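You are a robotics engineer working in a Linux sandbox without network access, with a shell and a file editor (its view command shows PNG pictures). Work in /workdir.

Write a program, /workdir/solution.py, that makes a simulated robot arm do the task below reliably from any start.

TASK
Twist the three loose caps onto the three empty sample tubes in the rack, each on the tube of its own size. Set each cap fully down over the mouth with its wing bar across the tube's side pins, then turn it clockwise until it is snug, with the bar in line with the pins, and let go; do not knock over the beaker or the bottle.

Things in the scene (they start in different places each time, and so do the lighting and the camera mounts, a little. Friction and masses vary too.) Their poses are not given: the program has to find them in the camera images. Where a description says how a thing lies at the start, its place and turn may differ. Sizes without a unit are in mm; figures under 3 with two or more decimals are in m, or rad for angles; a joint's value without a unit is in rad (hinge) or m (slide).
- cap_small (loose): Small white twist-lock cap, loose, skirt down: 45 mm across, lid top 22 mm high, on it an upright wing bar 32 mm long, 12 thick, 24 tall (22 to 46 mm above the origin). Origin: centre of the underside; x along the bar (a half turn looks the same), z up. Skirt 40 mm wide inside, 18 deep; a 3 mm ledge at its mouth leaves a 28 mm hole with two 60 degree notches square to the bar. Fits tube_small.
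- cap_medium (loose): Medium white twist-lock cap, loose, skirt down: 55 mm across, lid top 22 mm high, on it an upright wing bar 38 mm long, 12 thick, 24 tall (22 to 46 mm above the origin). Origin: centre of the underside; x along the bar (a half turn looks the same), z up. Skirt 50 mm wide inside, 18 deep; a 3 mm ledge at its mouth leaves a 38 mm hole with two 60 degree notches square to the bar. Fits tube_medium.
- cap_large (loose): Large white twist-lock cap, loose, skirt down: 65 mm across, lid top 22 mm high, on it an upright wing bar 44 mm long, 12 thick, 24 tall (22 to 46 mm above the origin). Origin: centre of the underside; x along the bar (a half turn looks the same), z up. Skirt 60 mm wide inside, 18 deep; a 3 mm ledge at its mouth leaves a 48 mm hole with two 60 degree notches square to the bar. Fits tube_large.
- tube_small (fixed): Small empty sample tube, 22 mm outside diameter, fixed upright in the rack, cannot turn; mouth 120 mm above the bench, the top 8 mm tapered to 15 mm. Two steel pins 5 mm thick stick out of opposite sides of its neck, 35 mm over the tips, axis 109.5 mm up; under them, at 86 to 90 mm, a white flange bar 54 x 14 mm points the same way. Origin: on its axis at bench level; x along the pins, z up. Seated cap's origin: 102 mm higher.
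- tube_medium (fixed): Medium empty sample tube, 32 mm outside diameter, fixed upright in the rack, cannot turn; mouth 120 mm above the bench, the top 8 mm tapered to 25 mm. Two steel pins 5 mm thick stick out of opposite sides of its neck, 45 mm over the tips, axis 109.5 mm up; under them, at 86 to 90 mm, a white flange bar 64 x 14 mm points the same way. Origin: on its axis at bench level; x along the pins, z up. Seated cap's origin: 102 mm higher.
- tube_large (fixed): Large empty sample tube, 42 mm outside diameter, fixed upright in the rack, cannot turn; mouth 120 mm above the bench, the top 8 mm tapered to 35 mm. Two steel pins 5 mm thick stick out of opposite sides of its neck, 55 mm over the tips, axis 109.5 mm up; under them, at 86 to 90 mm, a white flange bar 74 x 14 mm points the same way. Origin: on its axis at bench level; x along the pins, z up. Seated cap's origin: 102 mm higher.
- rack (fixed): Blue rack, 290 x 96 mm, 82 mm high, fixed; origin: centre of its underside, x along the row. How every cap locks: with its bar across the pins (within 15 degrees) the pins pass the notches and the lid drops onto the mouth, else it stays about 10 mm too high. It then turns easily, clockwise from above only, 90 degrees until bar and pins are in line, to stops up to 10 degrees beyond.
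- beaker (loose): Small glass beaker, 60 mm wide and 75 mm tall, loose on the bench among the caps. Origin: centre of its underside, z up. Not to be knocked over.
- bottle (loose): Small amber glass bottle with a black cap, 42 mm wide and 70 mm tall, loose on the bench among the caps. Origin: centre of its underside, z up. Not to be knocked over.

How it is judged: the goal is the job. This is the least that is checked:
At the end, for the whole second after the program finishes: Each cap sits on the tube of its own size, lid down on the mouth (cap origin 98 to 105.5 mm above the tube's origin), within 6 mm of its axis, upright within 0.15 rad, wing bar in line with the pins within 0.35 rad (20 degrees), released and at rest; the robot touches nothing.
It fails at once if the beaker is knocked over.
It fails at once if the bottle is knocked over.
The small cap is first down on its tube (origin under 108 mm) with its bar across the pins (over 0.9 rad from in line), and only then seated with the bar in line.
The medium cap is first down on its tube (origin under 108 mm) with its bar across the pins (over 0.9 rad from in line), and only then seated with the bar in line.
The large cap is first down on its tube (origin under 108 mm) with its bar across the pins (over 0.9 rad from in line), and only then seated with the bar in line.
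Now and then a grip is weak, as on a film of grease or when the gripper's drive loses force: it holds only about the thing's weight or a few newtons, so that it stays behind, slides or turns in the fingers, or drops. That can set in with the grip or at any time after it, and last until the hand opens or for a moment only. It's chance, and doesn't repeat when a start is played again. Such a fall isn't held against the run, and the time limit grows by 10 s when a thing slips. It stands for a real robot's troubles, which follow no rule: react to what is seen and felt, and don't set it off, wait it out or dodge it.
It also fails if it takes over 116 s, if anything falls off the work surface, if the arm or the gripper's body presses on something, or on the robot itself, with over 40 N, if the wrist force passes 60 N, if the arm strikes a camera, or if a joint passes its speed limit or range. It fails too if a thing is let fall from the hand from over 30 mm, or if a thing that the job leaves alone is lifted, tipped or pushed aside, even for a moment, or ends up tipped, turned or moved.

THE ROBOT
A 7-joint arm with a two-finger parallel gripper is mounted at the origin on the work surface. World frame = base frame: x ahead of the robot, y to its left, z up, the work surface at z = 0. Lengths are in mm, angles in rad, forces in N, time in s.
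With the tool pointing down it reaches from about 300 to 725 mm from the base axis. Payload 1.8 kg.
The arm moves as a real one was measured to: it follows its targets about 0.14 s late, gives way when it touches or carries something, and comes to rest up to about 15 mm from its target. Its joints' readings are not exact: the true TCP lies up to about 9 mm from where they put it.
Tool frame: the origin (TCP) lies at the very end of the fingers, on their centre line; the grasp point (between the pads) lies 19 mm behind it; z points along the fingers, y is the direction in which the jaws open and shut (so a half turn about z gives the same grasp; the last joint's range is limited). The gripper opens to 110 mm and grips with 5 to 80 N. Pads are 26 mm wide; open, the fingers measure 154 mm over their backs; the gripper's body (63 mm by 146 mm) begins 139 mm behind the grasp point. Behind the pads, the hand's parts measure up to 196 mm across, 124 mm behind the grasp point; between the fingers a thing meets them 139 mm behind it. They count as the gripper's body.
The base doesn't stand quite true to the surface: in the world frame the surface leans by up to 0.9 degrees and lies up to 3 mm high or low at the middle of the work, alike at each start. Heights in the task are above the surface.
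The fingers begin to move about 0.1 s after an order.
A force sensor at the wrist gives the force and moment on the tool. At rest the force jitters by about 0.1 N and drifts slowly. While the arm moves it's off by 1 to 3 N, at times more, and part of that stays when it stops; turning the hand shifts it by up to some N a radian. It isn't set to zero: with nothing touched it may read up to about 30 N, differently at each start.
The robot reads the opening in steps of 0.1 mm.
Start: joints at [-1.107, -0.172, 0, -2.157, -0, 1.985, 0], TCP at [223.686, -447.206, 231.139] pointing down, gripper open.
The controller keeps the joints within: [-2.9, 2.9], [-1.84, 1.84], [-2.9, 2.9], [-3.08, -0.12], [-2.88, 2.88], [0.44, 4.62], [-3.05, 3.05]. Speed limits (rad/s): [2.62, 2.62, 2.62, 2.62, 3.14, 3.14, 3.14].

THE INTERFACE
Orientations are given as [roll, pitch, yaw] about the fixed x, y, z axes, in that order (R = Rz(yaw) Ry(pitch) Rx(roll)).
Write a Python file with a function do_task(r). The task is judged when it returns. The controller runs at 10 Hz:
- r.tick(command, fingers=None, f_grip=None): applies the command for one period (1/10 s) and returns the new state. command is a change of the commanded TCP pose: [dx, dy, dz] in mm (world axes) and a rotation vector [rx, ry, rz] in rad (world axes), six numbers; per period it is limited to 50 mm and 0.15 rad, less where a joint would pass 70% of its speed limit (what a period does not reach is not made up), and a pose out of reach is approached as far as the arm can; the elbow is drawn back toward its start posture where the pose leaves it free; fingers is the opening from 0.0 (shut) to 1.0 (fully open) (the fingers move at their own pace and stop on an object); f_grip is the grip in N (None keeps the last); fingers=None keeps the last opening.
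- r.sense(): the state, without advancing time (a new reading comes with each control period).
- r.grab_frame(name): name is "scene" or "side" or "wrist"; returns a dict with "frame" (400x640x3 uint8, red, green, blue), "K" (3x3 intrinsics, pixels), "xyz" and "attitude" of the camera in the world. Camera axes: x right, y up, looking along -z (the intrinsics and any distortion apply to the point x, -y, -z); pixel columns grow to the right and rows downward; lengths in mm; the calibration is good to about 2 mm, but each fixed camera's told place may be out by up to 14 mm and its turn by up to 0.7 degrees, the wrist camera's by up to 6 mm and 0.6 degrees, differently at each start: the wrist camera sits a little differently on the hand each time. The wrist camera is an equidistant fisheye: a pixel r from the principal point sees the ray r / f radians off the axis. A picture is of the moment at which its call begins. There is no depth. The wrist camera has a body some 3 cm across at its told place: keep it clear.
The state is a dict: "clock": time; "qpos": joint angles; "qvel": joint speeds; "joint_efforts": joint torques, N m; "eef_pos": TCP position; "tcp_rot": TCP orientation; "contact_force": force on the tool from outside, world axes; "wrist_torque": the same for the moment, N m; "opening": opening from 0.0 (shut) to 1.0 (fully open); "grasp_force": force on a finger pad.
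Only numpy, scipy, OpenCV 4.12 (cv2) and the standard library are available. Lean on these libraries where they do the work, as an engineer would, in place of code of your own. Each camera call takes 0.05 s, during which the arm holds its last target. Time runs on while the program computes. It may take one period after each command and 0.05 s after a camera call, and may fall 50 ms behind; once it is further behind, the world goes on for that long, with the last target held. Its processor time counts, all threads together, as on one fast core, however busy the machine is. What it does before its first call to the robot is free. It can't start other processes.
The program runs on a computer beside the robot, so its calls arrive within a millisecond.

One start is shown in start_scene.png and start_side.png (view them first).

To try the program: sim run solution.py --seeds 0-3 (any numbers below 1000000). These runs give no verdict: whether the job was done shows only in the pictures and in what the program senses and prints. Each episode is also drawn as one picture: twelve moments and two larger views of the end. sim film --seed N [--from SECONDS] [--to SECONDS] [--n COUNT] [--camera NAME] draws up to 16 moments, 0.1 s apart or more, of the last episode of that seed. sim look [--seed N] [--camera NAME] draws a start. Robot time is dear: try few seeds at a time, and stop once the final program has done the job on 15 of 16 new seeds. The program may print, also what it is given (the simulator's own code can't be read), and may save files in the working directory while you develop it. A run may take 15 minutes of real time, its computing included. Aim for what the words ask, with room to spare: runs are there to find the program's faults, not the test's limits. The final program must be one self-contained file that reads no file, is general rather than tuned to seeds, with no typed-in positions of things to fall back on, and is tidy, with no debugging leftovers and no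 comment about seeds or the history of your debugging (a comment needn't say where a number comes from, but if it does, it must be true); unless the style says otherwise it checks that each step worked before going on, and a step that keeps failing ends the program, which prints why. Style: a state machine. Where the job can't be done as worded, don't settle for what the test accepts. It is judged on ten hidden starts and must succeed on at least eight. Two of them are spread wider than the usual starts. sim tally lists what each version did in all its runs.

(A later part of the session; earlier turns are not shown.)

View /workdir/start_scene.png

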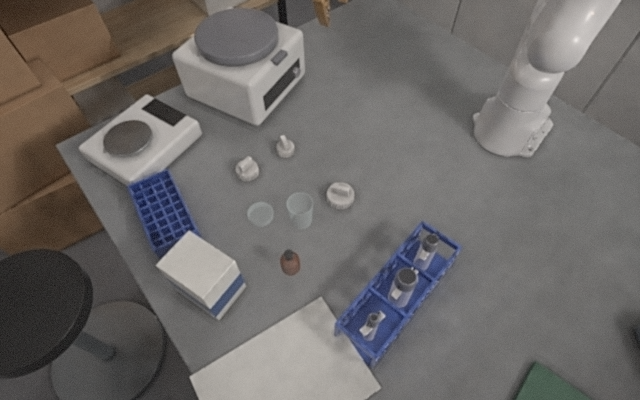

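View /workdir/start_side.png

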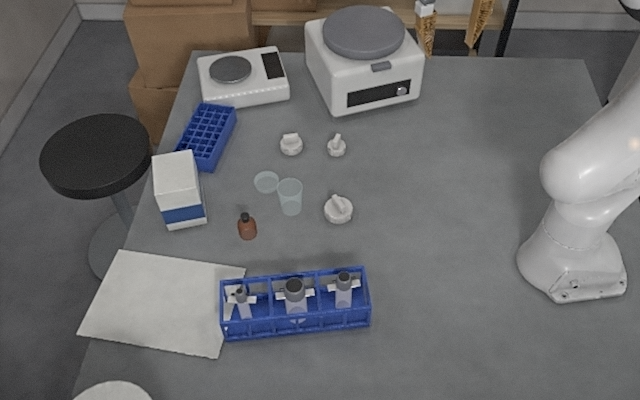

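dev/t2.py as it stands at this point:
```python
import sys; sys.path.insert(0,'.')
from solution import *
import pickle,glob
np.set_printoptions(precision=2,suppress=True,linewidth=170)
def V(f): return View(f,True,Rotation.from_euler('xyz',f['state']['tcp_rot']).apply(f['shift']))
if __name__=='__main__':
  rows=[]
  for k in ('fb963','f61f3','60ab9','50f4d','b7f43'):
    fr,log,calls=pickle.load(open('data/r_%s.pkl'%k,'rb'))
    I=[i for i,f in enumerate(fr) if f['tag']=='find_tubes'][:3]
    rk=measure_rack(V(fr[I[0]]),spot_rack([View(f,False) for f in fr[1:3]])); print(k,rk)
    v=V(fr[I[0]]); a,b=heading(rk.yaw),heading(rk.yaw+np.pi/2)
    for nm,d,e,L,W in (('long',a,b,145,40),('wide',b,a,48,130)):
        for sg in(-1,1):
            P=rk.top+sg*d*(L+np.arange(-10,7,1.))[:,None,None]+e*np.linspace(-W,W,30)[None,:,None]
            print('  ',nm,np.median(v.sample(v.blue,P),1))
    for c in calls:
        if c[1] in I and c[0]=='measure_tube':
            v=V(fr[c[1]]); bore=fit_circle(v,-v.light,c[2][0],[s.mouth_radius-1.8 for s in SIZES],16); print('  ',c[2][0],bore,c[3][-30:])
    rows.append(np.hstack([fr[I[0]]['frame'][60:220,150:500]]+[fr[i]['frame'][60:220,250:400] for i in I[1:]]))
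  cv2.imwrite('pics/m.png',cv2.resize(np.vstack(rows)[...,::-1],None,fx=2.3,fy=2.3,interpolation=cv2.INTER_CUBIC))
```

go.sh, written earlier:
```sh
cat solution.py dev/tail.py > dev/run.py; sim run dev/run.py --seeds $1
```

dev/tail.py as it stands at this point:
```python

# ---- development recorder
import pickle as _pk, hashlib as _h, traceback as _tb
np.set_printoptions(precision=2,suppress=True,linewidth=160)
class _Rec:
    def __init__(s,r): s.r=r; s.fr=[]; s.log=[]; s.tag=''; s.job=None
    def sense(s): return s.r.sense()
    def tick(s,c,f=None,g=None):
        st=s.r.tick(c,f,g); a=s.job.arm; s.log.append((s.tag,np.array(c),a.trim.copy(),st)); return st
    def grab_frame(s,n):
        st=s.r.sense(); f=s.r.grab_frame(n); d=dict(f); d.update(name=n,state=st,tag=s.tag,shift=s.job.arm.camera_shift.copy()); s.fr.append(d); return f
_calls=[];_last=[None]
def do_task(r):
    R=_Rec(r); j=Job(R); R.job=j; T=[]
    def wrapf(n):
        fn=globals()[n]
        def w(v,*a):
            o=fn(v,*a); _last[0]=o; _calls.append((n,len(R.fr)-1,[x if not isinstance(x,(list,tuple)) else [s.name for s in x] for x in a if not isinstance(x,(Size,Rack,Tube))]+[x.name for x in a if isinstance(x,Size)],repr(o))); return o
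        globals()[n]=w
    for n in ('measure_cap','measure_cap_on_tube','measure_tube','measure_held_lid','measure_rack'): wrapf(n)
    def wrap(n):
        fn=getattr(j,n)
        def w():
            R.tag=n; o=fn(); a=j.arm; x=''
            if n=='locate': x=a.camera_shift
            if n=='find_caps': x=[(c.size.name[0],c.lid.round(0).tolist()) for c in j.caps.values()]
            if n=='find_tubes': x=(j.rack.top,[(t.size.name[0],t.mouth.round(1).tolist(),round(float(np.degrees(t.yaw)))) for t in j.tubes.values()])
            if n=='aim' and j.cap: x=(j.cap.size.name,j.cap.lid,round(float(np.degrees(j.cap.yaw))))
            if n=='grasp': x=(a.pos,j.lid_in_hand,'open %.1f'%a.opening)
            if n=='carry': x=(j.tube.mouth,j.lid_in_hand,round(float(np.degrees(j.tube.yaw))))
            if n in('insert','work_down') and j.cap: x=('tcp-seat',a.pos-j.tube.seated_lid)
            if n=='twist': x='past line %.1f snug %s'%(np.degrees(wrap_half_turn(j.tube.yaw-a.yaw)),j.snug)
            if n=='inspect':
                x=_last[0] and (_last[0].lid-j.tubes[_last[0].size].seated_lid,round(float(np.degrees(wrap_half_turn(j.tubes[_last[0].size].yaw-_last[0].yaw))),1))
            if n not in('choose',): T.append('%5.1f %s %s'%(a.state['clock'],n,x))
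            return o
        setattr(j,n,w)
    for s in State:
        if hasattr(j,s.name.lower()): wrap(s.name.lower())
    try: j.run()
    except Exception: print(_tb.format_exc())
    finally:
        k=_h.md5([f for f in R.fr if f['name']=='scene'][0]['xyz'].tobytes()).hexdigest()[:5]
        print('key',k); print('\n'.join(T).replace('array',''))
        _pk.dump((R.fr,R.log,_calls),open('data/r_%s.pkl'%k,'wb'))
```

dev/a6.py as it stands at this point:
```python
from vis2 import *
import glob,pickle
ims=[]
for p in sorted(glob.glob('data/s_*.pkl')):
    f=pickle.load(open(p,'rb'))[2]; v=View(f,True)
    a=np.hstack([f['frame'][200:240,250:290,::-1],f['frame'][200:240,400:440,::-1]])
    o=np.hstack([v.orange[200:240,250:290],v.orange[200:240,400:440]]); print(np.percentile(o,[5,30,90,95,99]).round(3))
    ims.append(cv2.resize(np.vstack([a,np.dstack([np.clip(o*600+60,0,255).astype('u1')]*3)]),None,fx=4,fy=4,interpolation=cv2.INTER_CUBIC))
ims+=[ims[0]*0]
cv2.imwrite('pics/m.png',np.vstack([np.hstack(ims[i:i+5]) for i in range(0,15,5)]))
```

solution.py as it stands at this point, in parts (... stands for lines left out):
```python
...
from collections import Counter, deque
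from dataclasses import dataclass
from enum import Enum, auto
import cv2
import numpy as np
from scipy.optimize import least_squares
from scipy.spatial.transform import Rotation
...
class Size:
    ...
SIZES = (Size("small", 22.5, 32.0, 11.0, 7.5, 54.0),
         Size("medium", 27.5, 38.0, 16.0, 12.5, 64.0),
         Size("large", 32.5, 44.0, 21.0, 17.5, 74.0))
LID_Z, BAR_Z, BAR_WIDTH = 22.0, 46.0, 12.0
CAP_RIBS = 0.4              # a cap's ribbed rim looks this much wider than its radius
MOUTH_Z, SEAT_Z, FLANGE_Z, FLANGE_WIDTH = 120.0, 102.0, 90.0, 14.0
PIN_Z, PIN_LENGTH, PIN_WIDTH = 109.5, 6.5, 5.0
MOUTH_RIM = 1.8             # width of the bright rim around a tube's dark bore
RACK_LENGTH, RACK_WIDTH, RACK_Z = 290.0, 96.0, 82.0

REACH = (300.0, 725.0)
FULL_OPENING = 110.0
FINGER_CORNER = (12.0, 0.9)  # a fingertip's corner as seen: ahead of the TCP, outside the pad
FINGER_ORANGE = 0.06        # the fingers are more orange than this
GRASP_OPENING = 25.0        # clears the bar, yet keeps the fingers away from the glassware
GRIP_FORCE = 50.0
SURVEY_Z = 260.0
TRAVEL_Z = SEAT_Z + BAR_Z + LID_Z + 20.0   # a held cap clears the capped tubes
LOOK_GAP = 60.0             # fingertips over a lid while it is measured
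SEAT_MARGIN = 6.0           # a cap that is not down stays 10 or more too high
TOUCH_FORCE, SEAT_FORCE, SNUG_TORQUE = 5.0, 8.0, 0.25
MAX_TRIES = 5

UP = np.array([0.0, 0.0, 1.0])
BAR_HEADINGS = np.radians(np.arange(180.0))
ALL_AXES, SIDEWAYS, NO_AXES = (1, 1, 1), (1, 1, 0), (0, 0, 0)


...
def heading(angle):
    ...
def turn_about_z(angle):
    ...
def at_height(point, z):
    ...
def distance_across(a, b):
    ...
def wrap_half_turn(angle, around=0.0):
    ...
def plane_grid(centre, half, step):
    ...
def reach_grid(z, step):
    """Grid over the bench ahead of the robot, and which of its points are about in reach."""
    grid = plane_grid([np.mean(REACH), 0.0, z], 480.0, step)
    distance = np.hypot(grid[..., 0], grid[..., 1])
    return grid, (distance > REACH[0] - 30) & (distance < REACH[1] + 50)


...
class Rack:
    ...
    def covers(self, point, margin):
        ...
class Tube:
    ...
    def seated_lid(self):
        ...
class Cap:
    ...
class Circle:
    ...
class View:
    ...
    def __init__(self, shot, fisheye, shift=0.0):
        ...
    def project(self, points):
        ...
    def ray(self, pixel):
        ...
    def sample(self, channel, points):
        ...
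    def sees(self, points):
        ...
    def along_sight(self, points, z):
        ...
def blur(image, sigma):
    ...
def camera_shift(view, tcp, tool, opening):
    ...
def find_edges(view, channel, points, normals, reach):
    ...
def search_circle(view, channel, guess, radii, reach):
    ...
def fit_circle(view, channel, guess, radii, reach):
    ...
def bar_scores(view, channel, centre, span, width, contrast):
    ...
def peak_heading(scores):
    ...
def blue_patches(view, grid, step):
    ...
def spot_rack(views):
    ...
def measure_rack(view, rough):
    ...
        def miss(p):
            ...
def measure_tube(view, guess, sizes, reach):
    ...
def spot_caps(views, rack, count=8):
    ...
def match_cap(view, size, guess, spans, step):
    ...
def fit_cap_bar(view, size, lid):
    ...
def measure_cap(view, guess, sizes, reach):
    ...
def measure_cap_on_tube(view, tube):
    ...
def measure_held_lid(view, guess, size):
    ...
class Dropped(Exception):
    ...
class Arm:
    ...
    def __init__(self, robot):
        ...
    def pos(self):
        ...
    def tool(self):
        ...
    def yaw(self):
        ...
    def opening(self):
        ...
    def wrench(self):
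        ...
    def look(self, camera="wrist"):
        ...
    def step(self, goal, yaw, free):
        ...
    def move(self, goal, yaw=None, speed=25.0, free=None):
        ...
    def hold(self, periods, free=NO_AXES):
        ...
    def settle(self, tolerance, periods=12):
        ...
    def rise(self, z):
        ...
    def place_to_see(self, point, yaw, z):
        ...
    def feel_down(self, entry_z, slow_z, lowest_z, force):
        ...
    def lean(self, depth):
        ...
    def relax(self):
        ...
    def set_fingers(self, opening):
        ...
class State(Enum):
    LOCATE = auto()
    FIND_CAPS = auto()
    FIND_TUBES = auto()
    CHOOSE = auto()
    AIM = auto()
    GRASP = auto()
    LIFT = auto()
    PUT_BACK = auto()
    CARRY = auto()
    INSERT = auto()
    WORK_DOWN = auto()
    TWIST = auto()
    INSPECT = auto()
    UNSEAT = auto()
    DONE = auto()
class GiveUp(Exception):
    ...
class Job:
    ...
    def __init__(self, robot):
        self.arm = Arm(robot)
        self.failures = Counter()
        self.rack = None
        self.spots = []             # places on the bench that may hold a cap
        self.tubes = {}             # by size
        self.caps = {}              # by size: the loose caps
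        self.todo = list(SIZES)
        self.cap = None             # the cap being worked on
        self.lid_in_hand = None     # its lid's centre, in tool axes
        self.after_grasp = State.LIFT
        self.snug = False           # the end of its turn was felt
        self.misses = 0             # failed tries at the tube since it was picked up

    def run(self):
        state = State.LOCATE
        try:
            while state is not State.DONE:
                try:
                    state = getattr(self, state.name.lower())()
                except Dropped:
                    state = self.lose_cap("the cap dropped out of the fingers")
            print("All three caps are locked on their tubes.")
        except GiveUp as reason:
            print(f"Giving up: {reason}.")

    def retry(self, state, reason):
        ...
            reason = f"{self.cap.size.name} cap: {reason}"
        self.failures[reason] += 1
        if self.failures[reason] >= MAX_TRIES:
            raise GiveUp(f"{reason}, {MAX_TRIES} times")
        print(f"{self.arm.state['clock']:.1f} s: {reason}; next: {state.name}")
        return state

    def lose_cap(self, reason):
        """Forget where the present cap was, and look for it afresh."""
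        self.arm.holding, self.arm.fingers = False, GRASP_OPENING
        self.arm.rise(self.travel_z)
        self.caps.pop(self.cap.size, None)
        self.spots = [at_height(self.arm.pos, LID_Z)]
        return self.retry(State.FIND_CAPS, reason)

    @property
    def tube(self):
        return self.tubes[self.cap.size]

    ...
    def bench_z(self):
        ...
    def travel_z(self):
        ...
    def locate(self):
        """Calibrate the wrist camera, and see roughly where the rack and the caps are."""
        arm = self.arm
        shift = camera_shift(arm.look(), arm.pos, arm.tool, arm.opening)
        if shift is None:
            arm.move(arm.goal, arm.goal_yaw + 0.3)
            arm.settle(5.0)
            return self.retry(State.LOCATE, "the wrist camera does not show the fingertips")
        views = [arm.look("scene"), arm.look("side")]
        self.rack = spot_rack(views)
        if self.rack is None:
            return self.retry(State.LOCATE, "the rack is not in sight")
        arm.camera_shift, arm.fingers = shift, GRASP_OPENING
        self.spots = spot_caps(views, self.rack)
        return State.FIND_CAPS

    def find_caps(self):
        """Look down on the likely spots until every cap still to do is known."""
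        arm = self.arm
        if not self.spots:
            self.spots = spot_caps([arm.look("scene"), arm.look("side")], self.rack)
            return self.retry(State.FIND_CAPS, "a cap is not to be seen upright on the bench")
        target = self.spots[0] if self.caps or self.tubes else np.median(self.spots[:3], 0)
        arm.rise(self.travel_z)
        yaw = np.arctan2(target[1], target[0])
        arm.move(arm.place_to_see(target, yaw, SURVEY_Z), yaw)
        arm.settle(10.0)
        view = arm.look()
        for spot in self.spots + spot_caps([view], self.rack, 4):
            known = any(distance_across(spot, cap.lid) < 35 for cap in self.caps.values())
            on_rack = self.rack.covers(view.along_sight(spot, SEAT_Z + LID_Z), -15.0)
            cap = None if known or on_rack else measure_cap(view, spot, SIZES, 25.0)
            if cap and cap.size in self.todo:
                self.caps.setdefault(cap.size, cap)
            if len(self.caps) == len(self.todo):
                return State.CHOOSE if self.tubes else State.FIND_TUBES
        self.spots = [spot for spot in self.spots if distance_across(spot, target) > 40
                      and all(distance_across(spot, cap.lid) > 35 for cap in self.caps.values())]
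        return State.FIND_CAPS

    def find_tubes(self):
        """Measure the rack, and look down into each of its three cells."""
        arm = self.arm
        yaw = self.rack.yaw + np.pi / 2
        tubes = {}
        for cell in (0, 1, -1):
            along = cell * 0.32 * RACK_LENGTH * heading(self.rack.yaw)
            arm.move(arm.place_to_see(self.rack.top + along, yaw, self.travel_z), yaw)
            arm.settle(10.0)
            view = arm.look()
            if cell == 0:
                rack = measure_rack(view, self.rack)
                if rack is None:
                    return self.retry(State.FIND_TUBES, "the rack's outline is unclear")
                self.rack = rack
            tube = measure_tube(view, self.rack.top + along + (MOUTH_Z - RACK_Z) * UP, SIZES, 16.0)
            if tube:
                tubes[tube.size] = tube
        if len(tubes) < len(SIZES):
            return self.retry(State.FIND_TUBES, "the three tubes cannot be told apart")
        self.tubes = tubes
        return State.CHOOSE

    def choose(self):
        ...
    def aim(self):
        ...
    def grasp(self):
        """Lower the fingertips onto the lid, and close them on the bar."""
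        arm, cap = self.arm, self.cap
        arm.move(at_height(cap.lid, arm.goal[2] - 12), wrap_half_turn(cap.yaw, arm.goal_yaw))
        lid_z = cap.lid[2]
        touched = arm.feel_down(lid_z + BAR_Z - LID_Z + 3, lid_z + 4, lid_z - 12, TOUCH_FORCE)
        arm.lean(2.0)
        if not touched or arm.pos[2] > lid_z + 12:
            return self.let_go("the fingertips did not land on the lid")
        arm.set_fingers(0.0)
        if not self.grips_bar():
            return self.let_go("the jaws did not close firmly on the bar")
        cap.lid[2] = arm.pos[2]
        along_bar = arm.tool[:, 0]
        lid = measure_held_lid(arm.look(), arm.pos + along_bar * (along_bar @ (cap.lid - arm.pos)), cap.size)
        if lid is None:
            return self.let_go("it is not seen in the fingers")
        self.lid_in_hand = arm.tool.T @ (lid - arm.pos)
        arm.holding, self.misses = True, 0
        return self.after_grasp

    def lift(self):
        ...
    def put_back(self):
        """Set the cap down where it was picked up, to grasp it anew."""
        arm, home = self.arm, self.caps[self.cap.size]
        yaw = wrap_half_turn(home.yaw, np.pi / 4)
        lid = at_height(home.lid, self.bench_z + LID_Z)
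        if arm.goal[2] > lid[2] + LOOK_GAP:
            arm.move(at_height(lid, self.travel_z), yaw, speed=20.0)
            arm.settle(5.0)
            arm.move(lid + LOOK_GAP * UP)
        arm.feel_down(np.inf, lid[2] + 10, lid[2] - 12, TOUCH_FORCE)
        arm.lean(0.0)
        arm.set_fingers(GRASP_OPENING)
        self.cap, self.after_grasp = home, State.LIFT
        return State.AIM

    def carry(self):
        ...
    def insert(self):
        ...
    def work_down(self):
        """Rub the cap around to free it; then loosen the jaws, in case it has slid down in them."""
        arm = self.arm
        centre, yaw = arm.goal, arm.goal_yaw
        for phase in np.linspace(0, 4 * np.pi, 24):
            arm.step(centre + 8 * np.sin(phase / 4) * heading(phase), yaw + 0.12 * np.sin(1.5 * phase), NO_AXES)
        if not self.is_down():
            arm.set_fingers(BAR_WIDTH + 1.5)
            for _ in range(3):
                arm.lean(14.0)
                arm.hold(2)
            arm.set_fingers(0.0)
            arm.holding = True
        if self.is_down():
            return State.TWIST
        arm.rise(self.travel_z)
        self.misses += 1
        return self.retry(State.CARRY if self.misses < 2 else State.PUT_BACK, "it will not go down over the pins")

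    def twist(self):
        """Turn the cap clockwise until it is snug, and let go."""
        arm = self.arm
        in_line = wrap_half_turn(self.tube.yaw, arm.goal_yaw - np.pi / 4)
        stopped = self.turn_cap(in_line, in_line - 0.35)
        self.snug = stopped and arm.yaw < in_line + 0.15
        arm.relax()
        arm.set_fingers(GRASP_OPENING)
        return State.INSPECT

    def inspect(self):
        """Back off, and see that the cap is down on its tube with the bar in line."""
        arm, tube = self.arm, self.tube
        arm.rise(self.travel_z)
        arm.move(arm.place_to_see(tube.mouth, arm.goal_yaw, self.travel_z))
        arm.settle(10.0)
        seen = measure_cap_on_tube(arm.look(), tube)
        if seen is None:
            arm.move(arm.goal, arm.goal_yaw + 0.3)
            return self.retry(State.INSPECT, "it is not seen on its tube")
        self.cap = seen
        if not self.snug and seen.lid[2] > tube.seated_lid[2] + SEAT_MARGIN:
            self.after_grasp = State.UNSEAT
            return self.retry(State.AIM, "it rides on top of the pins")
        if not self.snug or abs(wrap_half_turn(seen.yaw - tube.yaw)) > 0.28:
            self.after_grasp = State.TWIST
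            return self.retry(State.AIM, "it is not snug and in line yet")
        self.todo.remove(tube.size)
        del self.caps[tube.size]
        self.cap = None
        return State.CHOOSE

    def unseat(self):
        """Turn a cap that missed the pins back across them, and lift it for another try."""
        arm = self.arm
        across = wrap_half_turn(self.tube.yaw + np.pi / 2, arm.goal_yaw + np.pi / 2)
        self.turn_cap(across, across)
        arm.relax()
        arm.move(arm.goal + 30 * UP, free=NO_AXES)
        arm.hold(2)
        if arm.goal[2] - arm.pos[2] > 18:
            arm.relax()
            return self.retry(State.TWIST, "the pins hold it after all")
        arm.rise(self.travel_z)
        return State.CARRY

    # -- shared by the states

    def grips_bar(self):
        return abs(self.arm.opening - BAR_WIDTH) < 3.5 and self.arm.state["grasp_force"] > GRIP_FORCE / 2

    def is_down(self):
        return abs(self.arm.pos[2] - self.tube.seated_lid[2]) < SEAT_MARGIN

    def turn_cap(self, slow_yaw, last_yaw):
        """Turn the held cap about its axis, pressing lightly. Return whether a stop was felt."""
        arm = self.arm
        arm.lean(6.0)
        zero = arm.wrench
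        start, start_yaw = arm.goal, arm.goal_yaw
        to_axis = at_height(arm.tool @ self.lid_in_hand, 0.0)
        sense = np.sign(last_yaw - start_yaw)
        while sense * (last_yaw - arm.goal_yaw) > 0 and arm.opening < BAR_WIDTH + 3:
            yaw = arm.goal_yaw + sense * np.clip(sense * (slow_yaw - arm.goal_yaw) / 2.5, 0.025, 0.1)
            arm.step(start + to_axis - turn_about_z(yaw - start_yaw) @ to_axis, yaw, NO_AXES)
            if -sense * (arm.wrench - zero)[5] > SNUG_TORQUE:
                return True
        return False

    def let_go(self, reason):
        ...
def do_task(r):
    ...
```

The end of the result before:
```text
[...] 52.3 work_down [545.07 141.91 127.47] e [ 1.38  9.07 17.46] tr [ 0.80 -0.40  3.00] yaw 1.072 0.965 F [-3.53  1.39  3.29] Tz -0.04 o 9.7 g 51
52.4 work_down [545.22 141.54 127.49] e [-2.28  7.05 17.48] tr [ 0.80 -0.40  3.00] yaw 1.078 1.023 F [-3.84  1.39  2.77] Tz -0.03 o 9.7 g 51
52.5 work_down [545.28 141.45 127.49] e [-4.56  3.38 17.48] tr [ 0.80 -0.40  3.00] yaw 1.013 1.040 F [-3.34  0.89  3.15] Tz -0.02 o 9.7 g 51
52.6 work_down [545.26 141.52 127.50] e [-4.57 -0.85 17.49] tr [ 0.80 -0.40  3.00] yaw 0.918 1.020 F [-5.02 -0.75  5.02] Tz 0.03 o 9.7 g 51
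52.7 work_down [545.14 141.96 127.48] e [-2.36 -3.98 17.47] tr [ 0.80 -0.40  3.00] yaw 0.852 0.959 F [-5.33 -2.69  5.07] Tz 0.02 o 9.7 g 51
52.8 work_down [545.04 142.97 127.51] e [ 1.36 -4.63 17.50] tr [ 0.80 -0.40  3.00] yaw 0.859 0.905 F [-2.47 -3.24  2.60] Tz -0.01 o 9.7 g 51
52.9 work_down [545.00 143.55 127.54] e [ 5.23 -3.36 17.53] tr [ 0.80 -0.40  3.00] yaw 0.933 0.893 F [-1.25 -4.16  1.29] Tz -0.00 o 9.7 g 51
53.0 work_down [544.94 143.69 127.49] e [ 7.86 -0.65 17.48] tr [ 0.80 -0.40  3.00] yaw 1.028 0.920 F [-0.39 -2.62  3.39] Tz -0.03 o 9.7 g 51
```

```bash
cd /workdir; python3 - <<'E'
s=open('solution.py').read()
def rep(a,b,n=1):
    global s
    assert s.count(a)>=1,a
    s=s.replace(a,b)
rep("MOUTH_RIM = 1.8 ","MOUTH_RIM = 1.9 ")
rep('''    grid = plane_grid([np.mean(REACH), 0.0, z], 480.0, step)
    distance = np.hypot(grid[..., 0], grid[..., 1])
    return grid, (distance > REACH[0] - 30) & (distance < REACH[1] + 50)''','''    centre, half = np.array([np.mean(REACH), 0.0, z]), 520.0
    grid = plane_grid(centre, half, step)
    distance = np.hypot(grid[..., 0], grid[..., 1])
    inner = np.abs(grid - centre).max(-1) < half - 70
    return grid, inner & (distance > REACH[0] - 30) & (distance < REACH[1] + 50)''')
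rep('''                    state = self.lose_cap("the cap dropped out of the fingers")''','''                    state = self.after_drop()''')
rep('''    def lose_cap(self, reason):
        """Forget where the present cap was, and look for it afresh."""
        self.arm.holding, self.arm.fingers = False, GRASP_OPENING
        self.arm.rise(self.travel_z)
        self.caps.pop(self.cap.size, None)
        self.spots = [at_height(self.arm.pos, LID_Z)]
''','''    def after_drop(self):
        """The cap has left the fingers: it is on its tube if the hand was over that, else on the bench."""
        self.arm.holding, self.arm.fingers, self.snug = False, GRASP_OPENING, False
        if distance_across(self.arm.pos, self.tube.mouth) < 20:
            return self.retry(State.INSPECT, "it slipped out of the fingers over its tube")
        return self.lose_cap("it slipped out of the fingers")

    def lose_cap(self, reason):
        """Forget where the present cap was, and look for it afresh."""
        self.caps.pop(self.cap.size, None)
        self.spots, self.searched = [at_height(self.arm.pos, LID_Z)], []
''')
rep('''        self.tubes = {}             # by size
''','''        self.searched = []          # places already looked at from straight above
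        self.tubes = {}             # by size
''')
a=s.index("    def find_caps"); b=s.index("    def find_tubes")
s=s[:a]+'''    def find_caps(self):
        """Look down on the likely spots until every cap still to do is known."""
        arm = self.arm
        self.spots = self.unexplored(self.spots)
        if not self.spots:
            self.spots = self.unexplored(spot_caps([arm.look("scene"), arm.look("side")], self.rack))
            return self.retry(State.FIND_CAPS, "a cap is not to be seen upright on the bench")
        target = self.spots[0] if self.searched or self.tubes else np.median(self.spots[:3], 0)
        arm.rise(self.travel_z)
        yaw = np.arctan2(target[1], target[0])
        arm.move(arm.place_to_see(target, yaw, SURVEY_Z), yaw)
        arm.settle(10.0)
        view = arm.look()
        self.spots += spot_caps([view], self.rack, 4)
        for spot in self.spots:
            on_rack = self.rack.covers(view.along_sight(spot, SEAT_Z + LID_Z), -15.0)
            cap = measure_cap(view, spot, SIZES, 25.0) if self.unexplored([spot]) and not on_rack else None
            if cap and cap.size in self.todo:
                self.caps.setdefault(cap.size, cap)
            if len(self.caps) == len(self.todo):
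                return State.CHOOSE if self.tubes else State.FIND_TUBES
        self.searched.append(target)
        if len(self.searched) > MAX_LOOKS:
            raise GiveUp("a cap is not to be seen upright on the bench")
        return State.FIND_CAPS

'''+s[b:]
rep('''    def grips_bar(self):''','''    def unexplored(self, spots):
        known = self.searched + [cap.lid for cap in self.caps.values()]
        return [spot for spot in spots if all(distance_across(spot, place) > 30 for place in known)]

    def grips_bar(self):''')
rep("MAX_TRIES = 5","MAX_TRIES, MAX_LOOKS = 5, 8")
rep('''        arm.holding, self.misses = True, 0
''','''        arm.holding = True
''')
rep('''        arm.rise(self.travel_z)
        return State.CARRY

    def put_back''','''        arm.rise(self.travel_z)
        self.misses = 0
        return State.CARRY

    def put_back''')
rep('''            arm.move(at_height(lid, self.travel_z), yaw, speed=20.0)
            arm.settle(5.0)
            arm.move(lid + LOOK_GAP * UP)
''','''            place = lid - turn_about_z(yaw - arm.yaw) @ arm.tool @ self.lid_in_hand
            arm.move(at_height(place, self.travel_z), yaw, speed=20.0)
            arm.settle(4.0)
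''')
rep('''        arm.feel_down(np.inf, lid[2] + 10,''','''        arm.feel_down(lid[2] + LOOK_GAP, lid[2] + 10,''')
rep('''        if self.is_down():
            return State.TWIST
        arm.rise(self.travel_z)
        self.misses += 1
        return self.retry(State.CARRY if self.misses < 2 else State.PUT_BACK, "it will not go down over the pins")
''','''        if -SEAT_MARGIN < self.height_over_seat() < 2 * SEAT_MARGIN:
            return State.TWIST
        return self.retry(State.UNSEAT, "it will not go down over the mouth")
''')
rep('''        self.snug = stopped and arm.yaw < in_line + 0.15
''','''        self.snug = stopped and arm.yaw < in_line + 0.15
        if not self.snug and not self.is_down():
            return self.retry(State.UNSEAT, "it turns on top of the pins")
''')
rep('''            arm.move(arm.goal, arm.goal_yaw + 0.3)
            return self.retry(State.INSPECT, "it is not seen on its tube")''','''            if measure_tube(view, tube.mouth, [tube.size], 12.0):
                return self.lose_cap("it is not on its tube")
            arm.move(arm.goal, arm.goal_yaw + 0.4)
            return self.retry(State.INSPECT, "it is not seen clearly on its tube")''')
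rep("        seen = measure_cap_on_tube(arm.look(), tube)","        view = arm.look()\n        seen = measure_cap_on_tube(view, tube)")
rep('''        across = wrap_half_turn(self.tube.yaw + np.pi / 2, arm.goal_yaw + np.pi / 2)
        self.turn_cap(across, across)
        arm.relax()
''','''        across = wrap_half_turn(self.tube.yaw + np.pi / 2, arm.goal_yaw + np.pi / 3)
        self.turn_cap(across, across)
        arm.relax()
        if not self.grips_bar():
            arm.set_fingers(GRASP_OPENING)
            return self.retry(State.INSPECT, "the grip is too weak to lift it")
''')
rep('''        arm.rise(self.travel_z)
        return State.CARRY

    # -- shared''','''        arm.rise(self.travel_z)
        self.misses += 1
        return State.CARRY if self.misses < 2 else State.PUT_BACK

    # -- shared''')
rep('''    def is_down(self):
        return abs(self.arm.pos[2] - self.tube.seated_lid[2]) < SEAT_MARGIN
''','''    def height_over_seat(self):
        return self.arm.pos[2] - self.tube.seated_lid[2]

    def is_down(self):
        return abs(self.height_over_seat()) < SEAT_MARGIN
''')
rep('''        arm.lean(6.0)
''','''        arm.lean(8.0)
''')
open('solution.py','w').write(s)
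t=open('dev/tail.py').read()
t=t.replace("return st\n    def grab","""
        if a.holding and st['grasp_force']<25 and st['clock']-s.tw>3: s.tw=st['clock']; print('%.1f WEAK in %s'%(st['clock'],s.tag),st['eef_pos'],st['grasp_force'])
        return st
    def grab""").replace("s.job=None","s.job=None; s.tw=-9")
t=t.replace("if n not in('choose',)","if n not in('choose','lift')")
t=t.replace("x=(a.pos,j.lid_in_hand,'open %.1f'%a.opening)","x=('z-bench %.1f'%(a.pos[2]-j.bench_z-22),j.lid_in_hand)")
open('dev/tail.py','w').write(t)
E
cat > dev/t4.py <<'E'
from t2 import *
import time
for p in sorted(glob.glob('data/s_*.pkl')):
    fr=pickle.load(open(p,'rb')); vs=[View(f,False) for f in fr[:2]]; t=time.time(); rk=spot_rack(vs); print(np.array(spot_caps(vs,rk))[:5,:2].astype(int).tolist(),'%.2f'%(time.time()-t))
E
python3 dev/t4.py; bash dev/go.sh 2-5
```

```text
[[504, -268], [492, -84], [424, -392], [576, -352], [496, 0]] 0.09
[[476, -448], [424, 48], [528, -96], [504, -204], [696, 236]] 0.08
[[668, -124], [396, -252], [540, -212], [484, -440], [636, -92]] 0.08
[[672, -256], [676, -68], [556, -216], [492, -448], [660, -300]] 0.08
[[444, -196], [540, -284], [668, -144], [696, 228], [480, -448]] 0.08
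[[536, 44], [520, -116], [564, -216], [676, 60], [692, 240]] 0.08
[[468, -264], [700, -116], [480, -448], [576, -84], [704, 232]] 0.07
[[492, -288], [432, -4], [672, -20], [476, -448], [392, -448]] 0.08
[[680, -192], [588, -188], [436, -112], [684, 64], [484, -448]] 0.08
[[412, -44], [452, -328], [512, -224], [476, -448], [584, -140]] 0.08
[[404, -208], [484, -140], [628, -128], [696, 60], [488, -448]] 0.07
[[644, -248], [456, -204], [488, -320], [656, -292], [476, -444]] 0.08
[[576, -264], [616, -384], [500, -88], [484, -448], [460, 84]] 0.07
[[588, -140], [420, -332], [488, -48], [488, -436], [484, -228]] 0.09
seed 2: ran (68.0 s)
  peaks (forces smoothed over 0.04 s; joint_speed as a share of its limit): {'wrist_N': 12.04, 'joint_speed': 0.57}
  printed:
    All three caps are locked on their tubes.
    key f61f3
      0.1 locate [ 4.42 -1.44 -1.41]
      2.2 find_caps [('l', [587.0, -170.0, 22.0]), ('m', [415.0, -366.0, 22.0]), ('s', [486.0, -72.0, 22.0])]
      8.3 find_tubes (([548.44, 141.05,  84.86]), [('s', [544.7, 143.3, 122.9], -35), ('m', [639.5, 124.1, 122.9], -30), ('l', [455.5, 163.0, 122.9], -5)])
     10.8 aim ('small', ([486.5 , -68.5 ,  24.86]), -73)
     13.4 grasp ('z-bench -0.9', ([0.42, 0.34, 0.01]))
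     17.2 carry (([544.56, 143.64, 122.86]), ([ 0.7 , -0.15,  0.  ]), -35)
     20.9 insert ('tcp-seat', ([ 1.35, -0.44,  0.66]))
     24.1 twist past line 6.5 snug True
     26.1 inspect (([0.91, 0.  , 1.69]), -0.8)
     29.2 aim ('large', ([ 586.  , -166.5 ,   24.86]), 45)
     31.8 grasp ('z-bench -0.3', ([-1.34, -0.53, -0.  ]))
     35.5 carry (([455.6 , 163.03, 122.86]), ([-1.59, -0.5 ,  0.  ]), -5)
     40.5 insert ('tcp-seat', ([0.8 , 1.59, 0.51]))
     43.6 twist past line 6.9 snug True
     45.9 inspect (([1.25, 0.62, 1.4 ]), 5.9)
     49.5 aim ('medium', ([ 416.  , -364.75,   24.86]), 56)
     51.8 grasp ('z-bench -2.1', ([-1.15, -0.42,  0.  ]))
     56.9 carry (([639.7 , 123.99, 122.86]), ([ 0.06, -0.81,  0.02]), -31)
     61.5 insert ('tcp-seat', ([ 0.84, -0.36,  1.52]))
     64.5 twist past line 6.0 snug True
     66.7 inspect (([1.44, 1.51, 2.63]), -3.1)
seed 3: ran (70.6 s)
  peaks (forces smoothed over 0.04 s; joint_speed as a share of its limit): {'wrist_N': 10.33, 'joint_speed': 0.56}
  printed:
    All three caps are locked on their tubes.
    key 60ab9
      0.1 locate [0.03 0.15 1.85]
      1.9 find_caps [('m', [473.0, -270.0, 22.0]), ('l', [710.0, -122.0, 22.0]), ('s', [580.0, -88.0, 22.0])]
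      8.4 find_tubes (([539.3 , 137.08,  83.11]), [('m', [541.5, 132.5, 121.1], 3), ('s', [632.2, 142.4, 121.1], -15), ('l', [438.6, 131.8, 121.1], 26)])
     11.1 aim ('small', ([579.25, -88.25,  23.11]), -62)
     13.4 grasp ('z-bench 1.9', ([ 1.15,  0.56, -0.  ]))
     17.1 carry (([632.26, 142.47, 121.11]), ([ 2.17, -0.48,  0.01]), -15)
     21.4 insert ('tcp-seat', ([ 1.13, -2.32,  3.3 ]))
     24.8 twist past line 9.1 snug True
     26.8 inspect (([2.31, 0.98, 4.7 ]), -0.3)
     31.1 aim ('large', ([ 707.25, -122.75,   23.11]), -51)
     33.9 grasp ('z-bench 3.2', ([-2.67, -0.04, -0.01]))
     37.6 carry (([438.74, 131.98, 121.11]), ([-3.01,  0.63, -0.02]), 26)
     42.6 insert ('tcp-seat', ([0.94, 3.62, 1.76]))
     45.8 twist past line 8.2 snug True
     47.8 inspect (([1.4 , 1.93, 1.88]), 5.0)
     51.0 aim ('medium', ([ 473.  , -271.  ,   23.11]), -83)
     53.4 grasp ('z-bench 0.2', ([ 0.72,  0.5 , -0.  ]))
     57.9 carry (([541.48, 132.3 , 121.11]), ([ 1.52, -0.2 ,  0.01]), 4)
     64.0 insert ('tcp-seat', ([ 1.85, -1.24,  2.38]))
     67.2 twist past line 9.5 snug True
     69.2 inspect (([1.99, 2.06, 3.39]), 3.0)
seed 4: ran (85.1 s)
  peaks (forces smoothed over 0.04 s; joint_speed as a share of its limit): {'wrist_N': 10.31, 'joint_speed': 0.61}
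  printed:
    34.7 s: small cap: it slips in the fingers; next: PUT_BACK
    41.8 s: small cap: it slips in the fingers; next: PUT_BACK
    All three caps are locked on their tubes.
    key 50f4d
      0.1 locate [-1.5   0.22 -4.22]
      2.4 find_caps [('l', [456.0, -202.0, 22.0]), ('m', [553.0, -289.0, 22.0]), ('s', [680.0, -144.0, 22.0])]
      8.5 find_tubes (([577.7 , 154.93,  82.89]), [('l', [581.6, 154.4, 120.9], -18), ('m', [669.6, 138.2, 120.9], -14), ('s', [484.5, 172.9, 120.9], -28)])
     11.8 aim ('large', ([ 456.5 , -202.  ,   22.89]), -17)
     14.0 grasp ('z-bench 0.4', ([-1.05, -0.38, -0.01]))
     18.3 carry (([581.22, 154.35, 120.89]), ([ 0.13, -0.79,  0.01]), -18)
     22.6 insert ('tcp-seat', ([ 1.05, -0.45,  3.27]))
     25.9 twist past line 9.3 snug True
     27.9 inspect (([1.69, 2.03, 2.05]), 5.6)
     31.0 aim ('small', ([ 678.  , -143.75,   22.89]), -4)
     34.0 grasp ('z-bench 2.7', ([ 1.78, -1.37, -0.  ]))
     36.9 put_back 
     37.9 aim ('small', ([ 677.75, -143.  ,   22.89]), -3)
     41.0 grasp ('z-bench 2.9', ([-0.82,  0.87, -0.01]))
     43.9 put_back 
     44.9 aim ('small', ([ 673.75, -142.25,   22.89]), -1)
     48.4 grasp ('z-bench 2.8', ([ 1.97,  0.62, -0.02]))
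     52.2 carry (([484.35, 172.83, 120.89]), ([ 2.62,  0.26, -0.03]), -28)
     56.8 insert ('tcp-seat', ([-1.16, -1.74,  2.48]))
     59.8 twist past line 5.6 snug True
     61.8 inspect (([1.6 , 1.51, 3.85]), -0.8)
     65.7 aim ('medium', ([ 552.75, -290.  ,   22.89]), -86)
     68.6 grasp ('z-bench 1.2', ([ 0.79,  0.48, -0.  ]))
     73.3 carry (([670.01, 137.41, 120.89]), ([ 1.65, -0.23,  0.01]), -14)
     78.7 insert ('tcp-seat', ([-1.38, -0.83,  4.09]))
     81.7 twist past line 5.0 snug True
     83.8 inspect (([ 0.43,  4.76, -0.46]), -1.9)
seed 5: ran (73.71 s, 0.06 s of it while the program computed)
  peaks (forces smoothed over 0.04 s; joint_speed as a share of its limit): {'wrist_N': 11.8, 'joint_speed': 0.62}
  printed:
    All three caps are locked on their tubes.
    key b7f43
      0.1 locate [-4.57 -1.71 -2.6 ]
      2.5 find_caps [('s', [684.0, -193.0, 22.0]), ('l', [583.0, -194.0, 22.0])]
      4.7 find_caps [('s', [684.0, -193.0, 22.0]), ('l', [583.0, -194.0, 22.0]), ('m', [433.0, -114.0, 22.0])]
     11.0 find_tubes (([572.05, 174.39,  85.14]), [('s', [566.4, 181.2, 123.1], -30), ('l', [665.1, 170.5, 123.1], 11), ('m', [470.8, 184.0, 123.1], -20)])
     13.8 aim ('medium', ([ 433.5 , -112.75,   25.14]), 68)
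     17.0 grasp ('z-bench -1.9', ([-0.83,  0.19,  0.01]))
     21.0 carry (([470.78, 183.87, 123.14]), ([0.19, 0.09, 0.01]), -20)
     24.8 insert ('tcp-seat', ([1.66, 0.34, 0.25]))
     28.3 twist past line 11.6 snug True
     30.3 inspect (([1.7 , 1.25, 0.26]), 3.0)
     33.7 aim ('large', ([ 583.25, -192.5 ,   25.14]), 77)
     37.0 grasp ('z-bench -0.6', ([-0.37, -0.07, -0.  ]))
     41.5 carry (([665.18, 170.6 , 123.14]), ([-0.56,  0.91, -0.  ]), 11)
     46.8 insert ('tcp-seat', ([1.08, 1.06, 1.97]))
     50.0 twist past line 7.6 snug True
     52.1 inspect (([ 1.43,  2.26, -0.3 ]), 1.9)
     55.2 aim ('small', ([ 682.25, -189.5 ,   25.14]), -9)
     58.2 grasp ('z-bench 0.5', ([ 3.46, -1.69,  0.  ]))
     62.3 carry (([565.96, 181.19, 123.14]), ([ 5.14, -0.37, -0.03]), -30)
     66.7 insert ('tcp-seat', ([-0.79, -4.59,  0.91]))
     70.4 twist past line 13.5 snug True
     72.4 inspect (([1.48, 0.88, 3.81]), -0.7)
seed 2 drawn, picture: /workdir/pics/film_29_2.png
seed 3 drawn, picture: /workdir/pics/film_29_3.png
seed 4 drawn, picture: /workdir/pics/film_29_4.png
seed 5 drawn, picture: /workdir/pics/film_29_5.png
4 run
```

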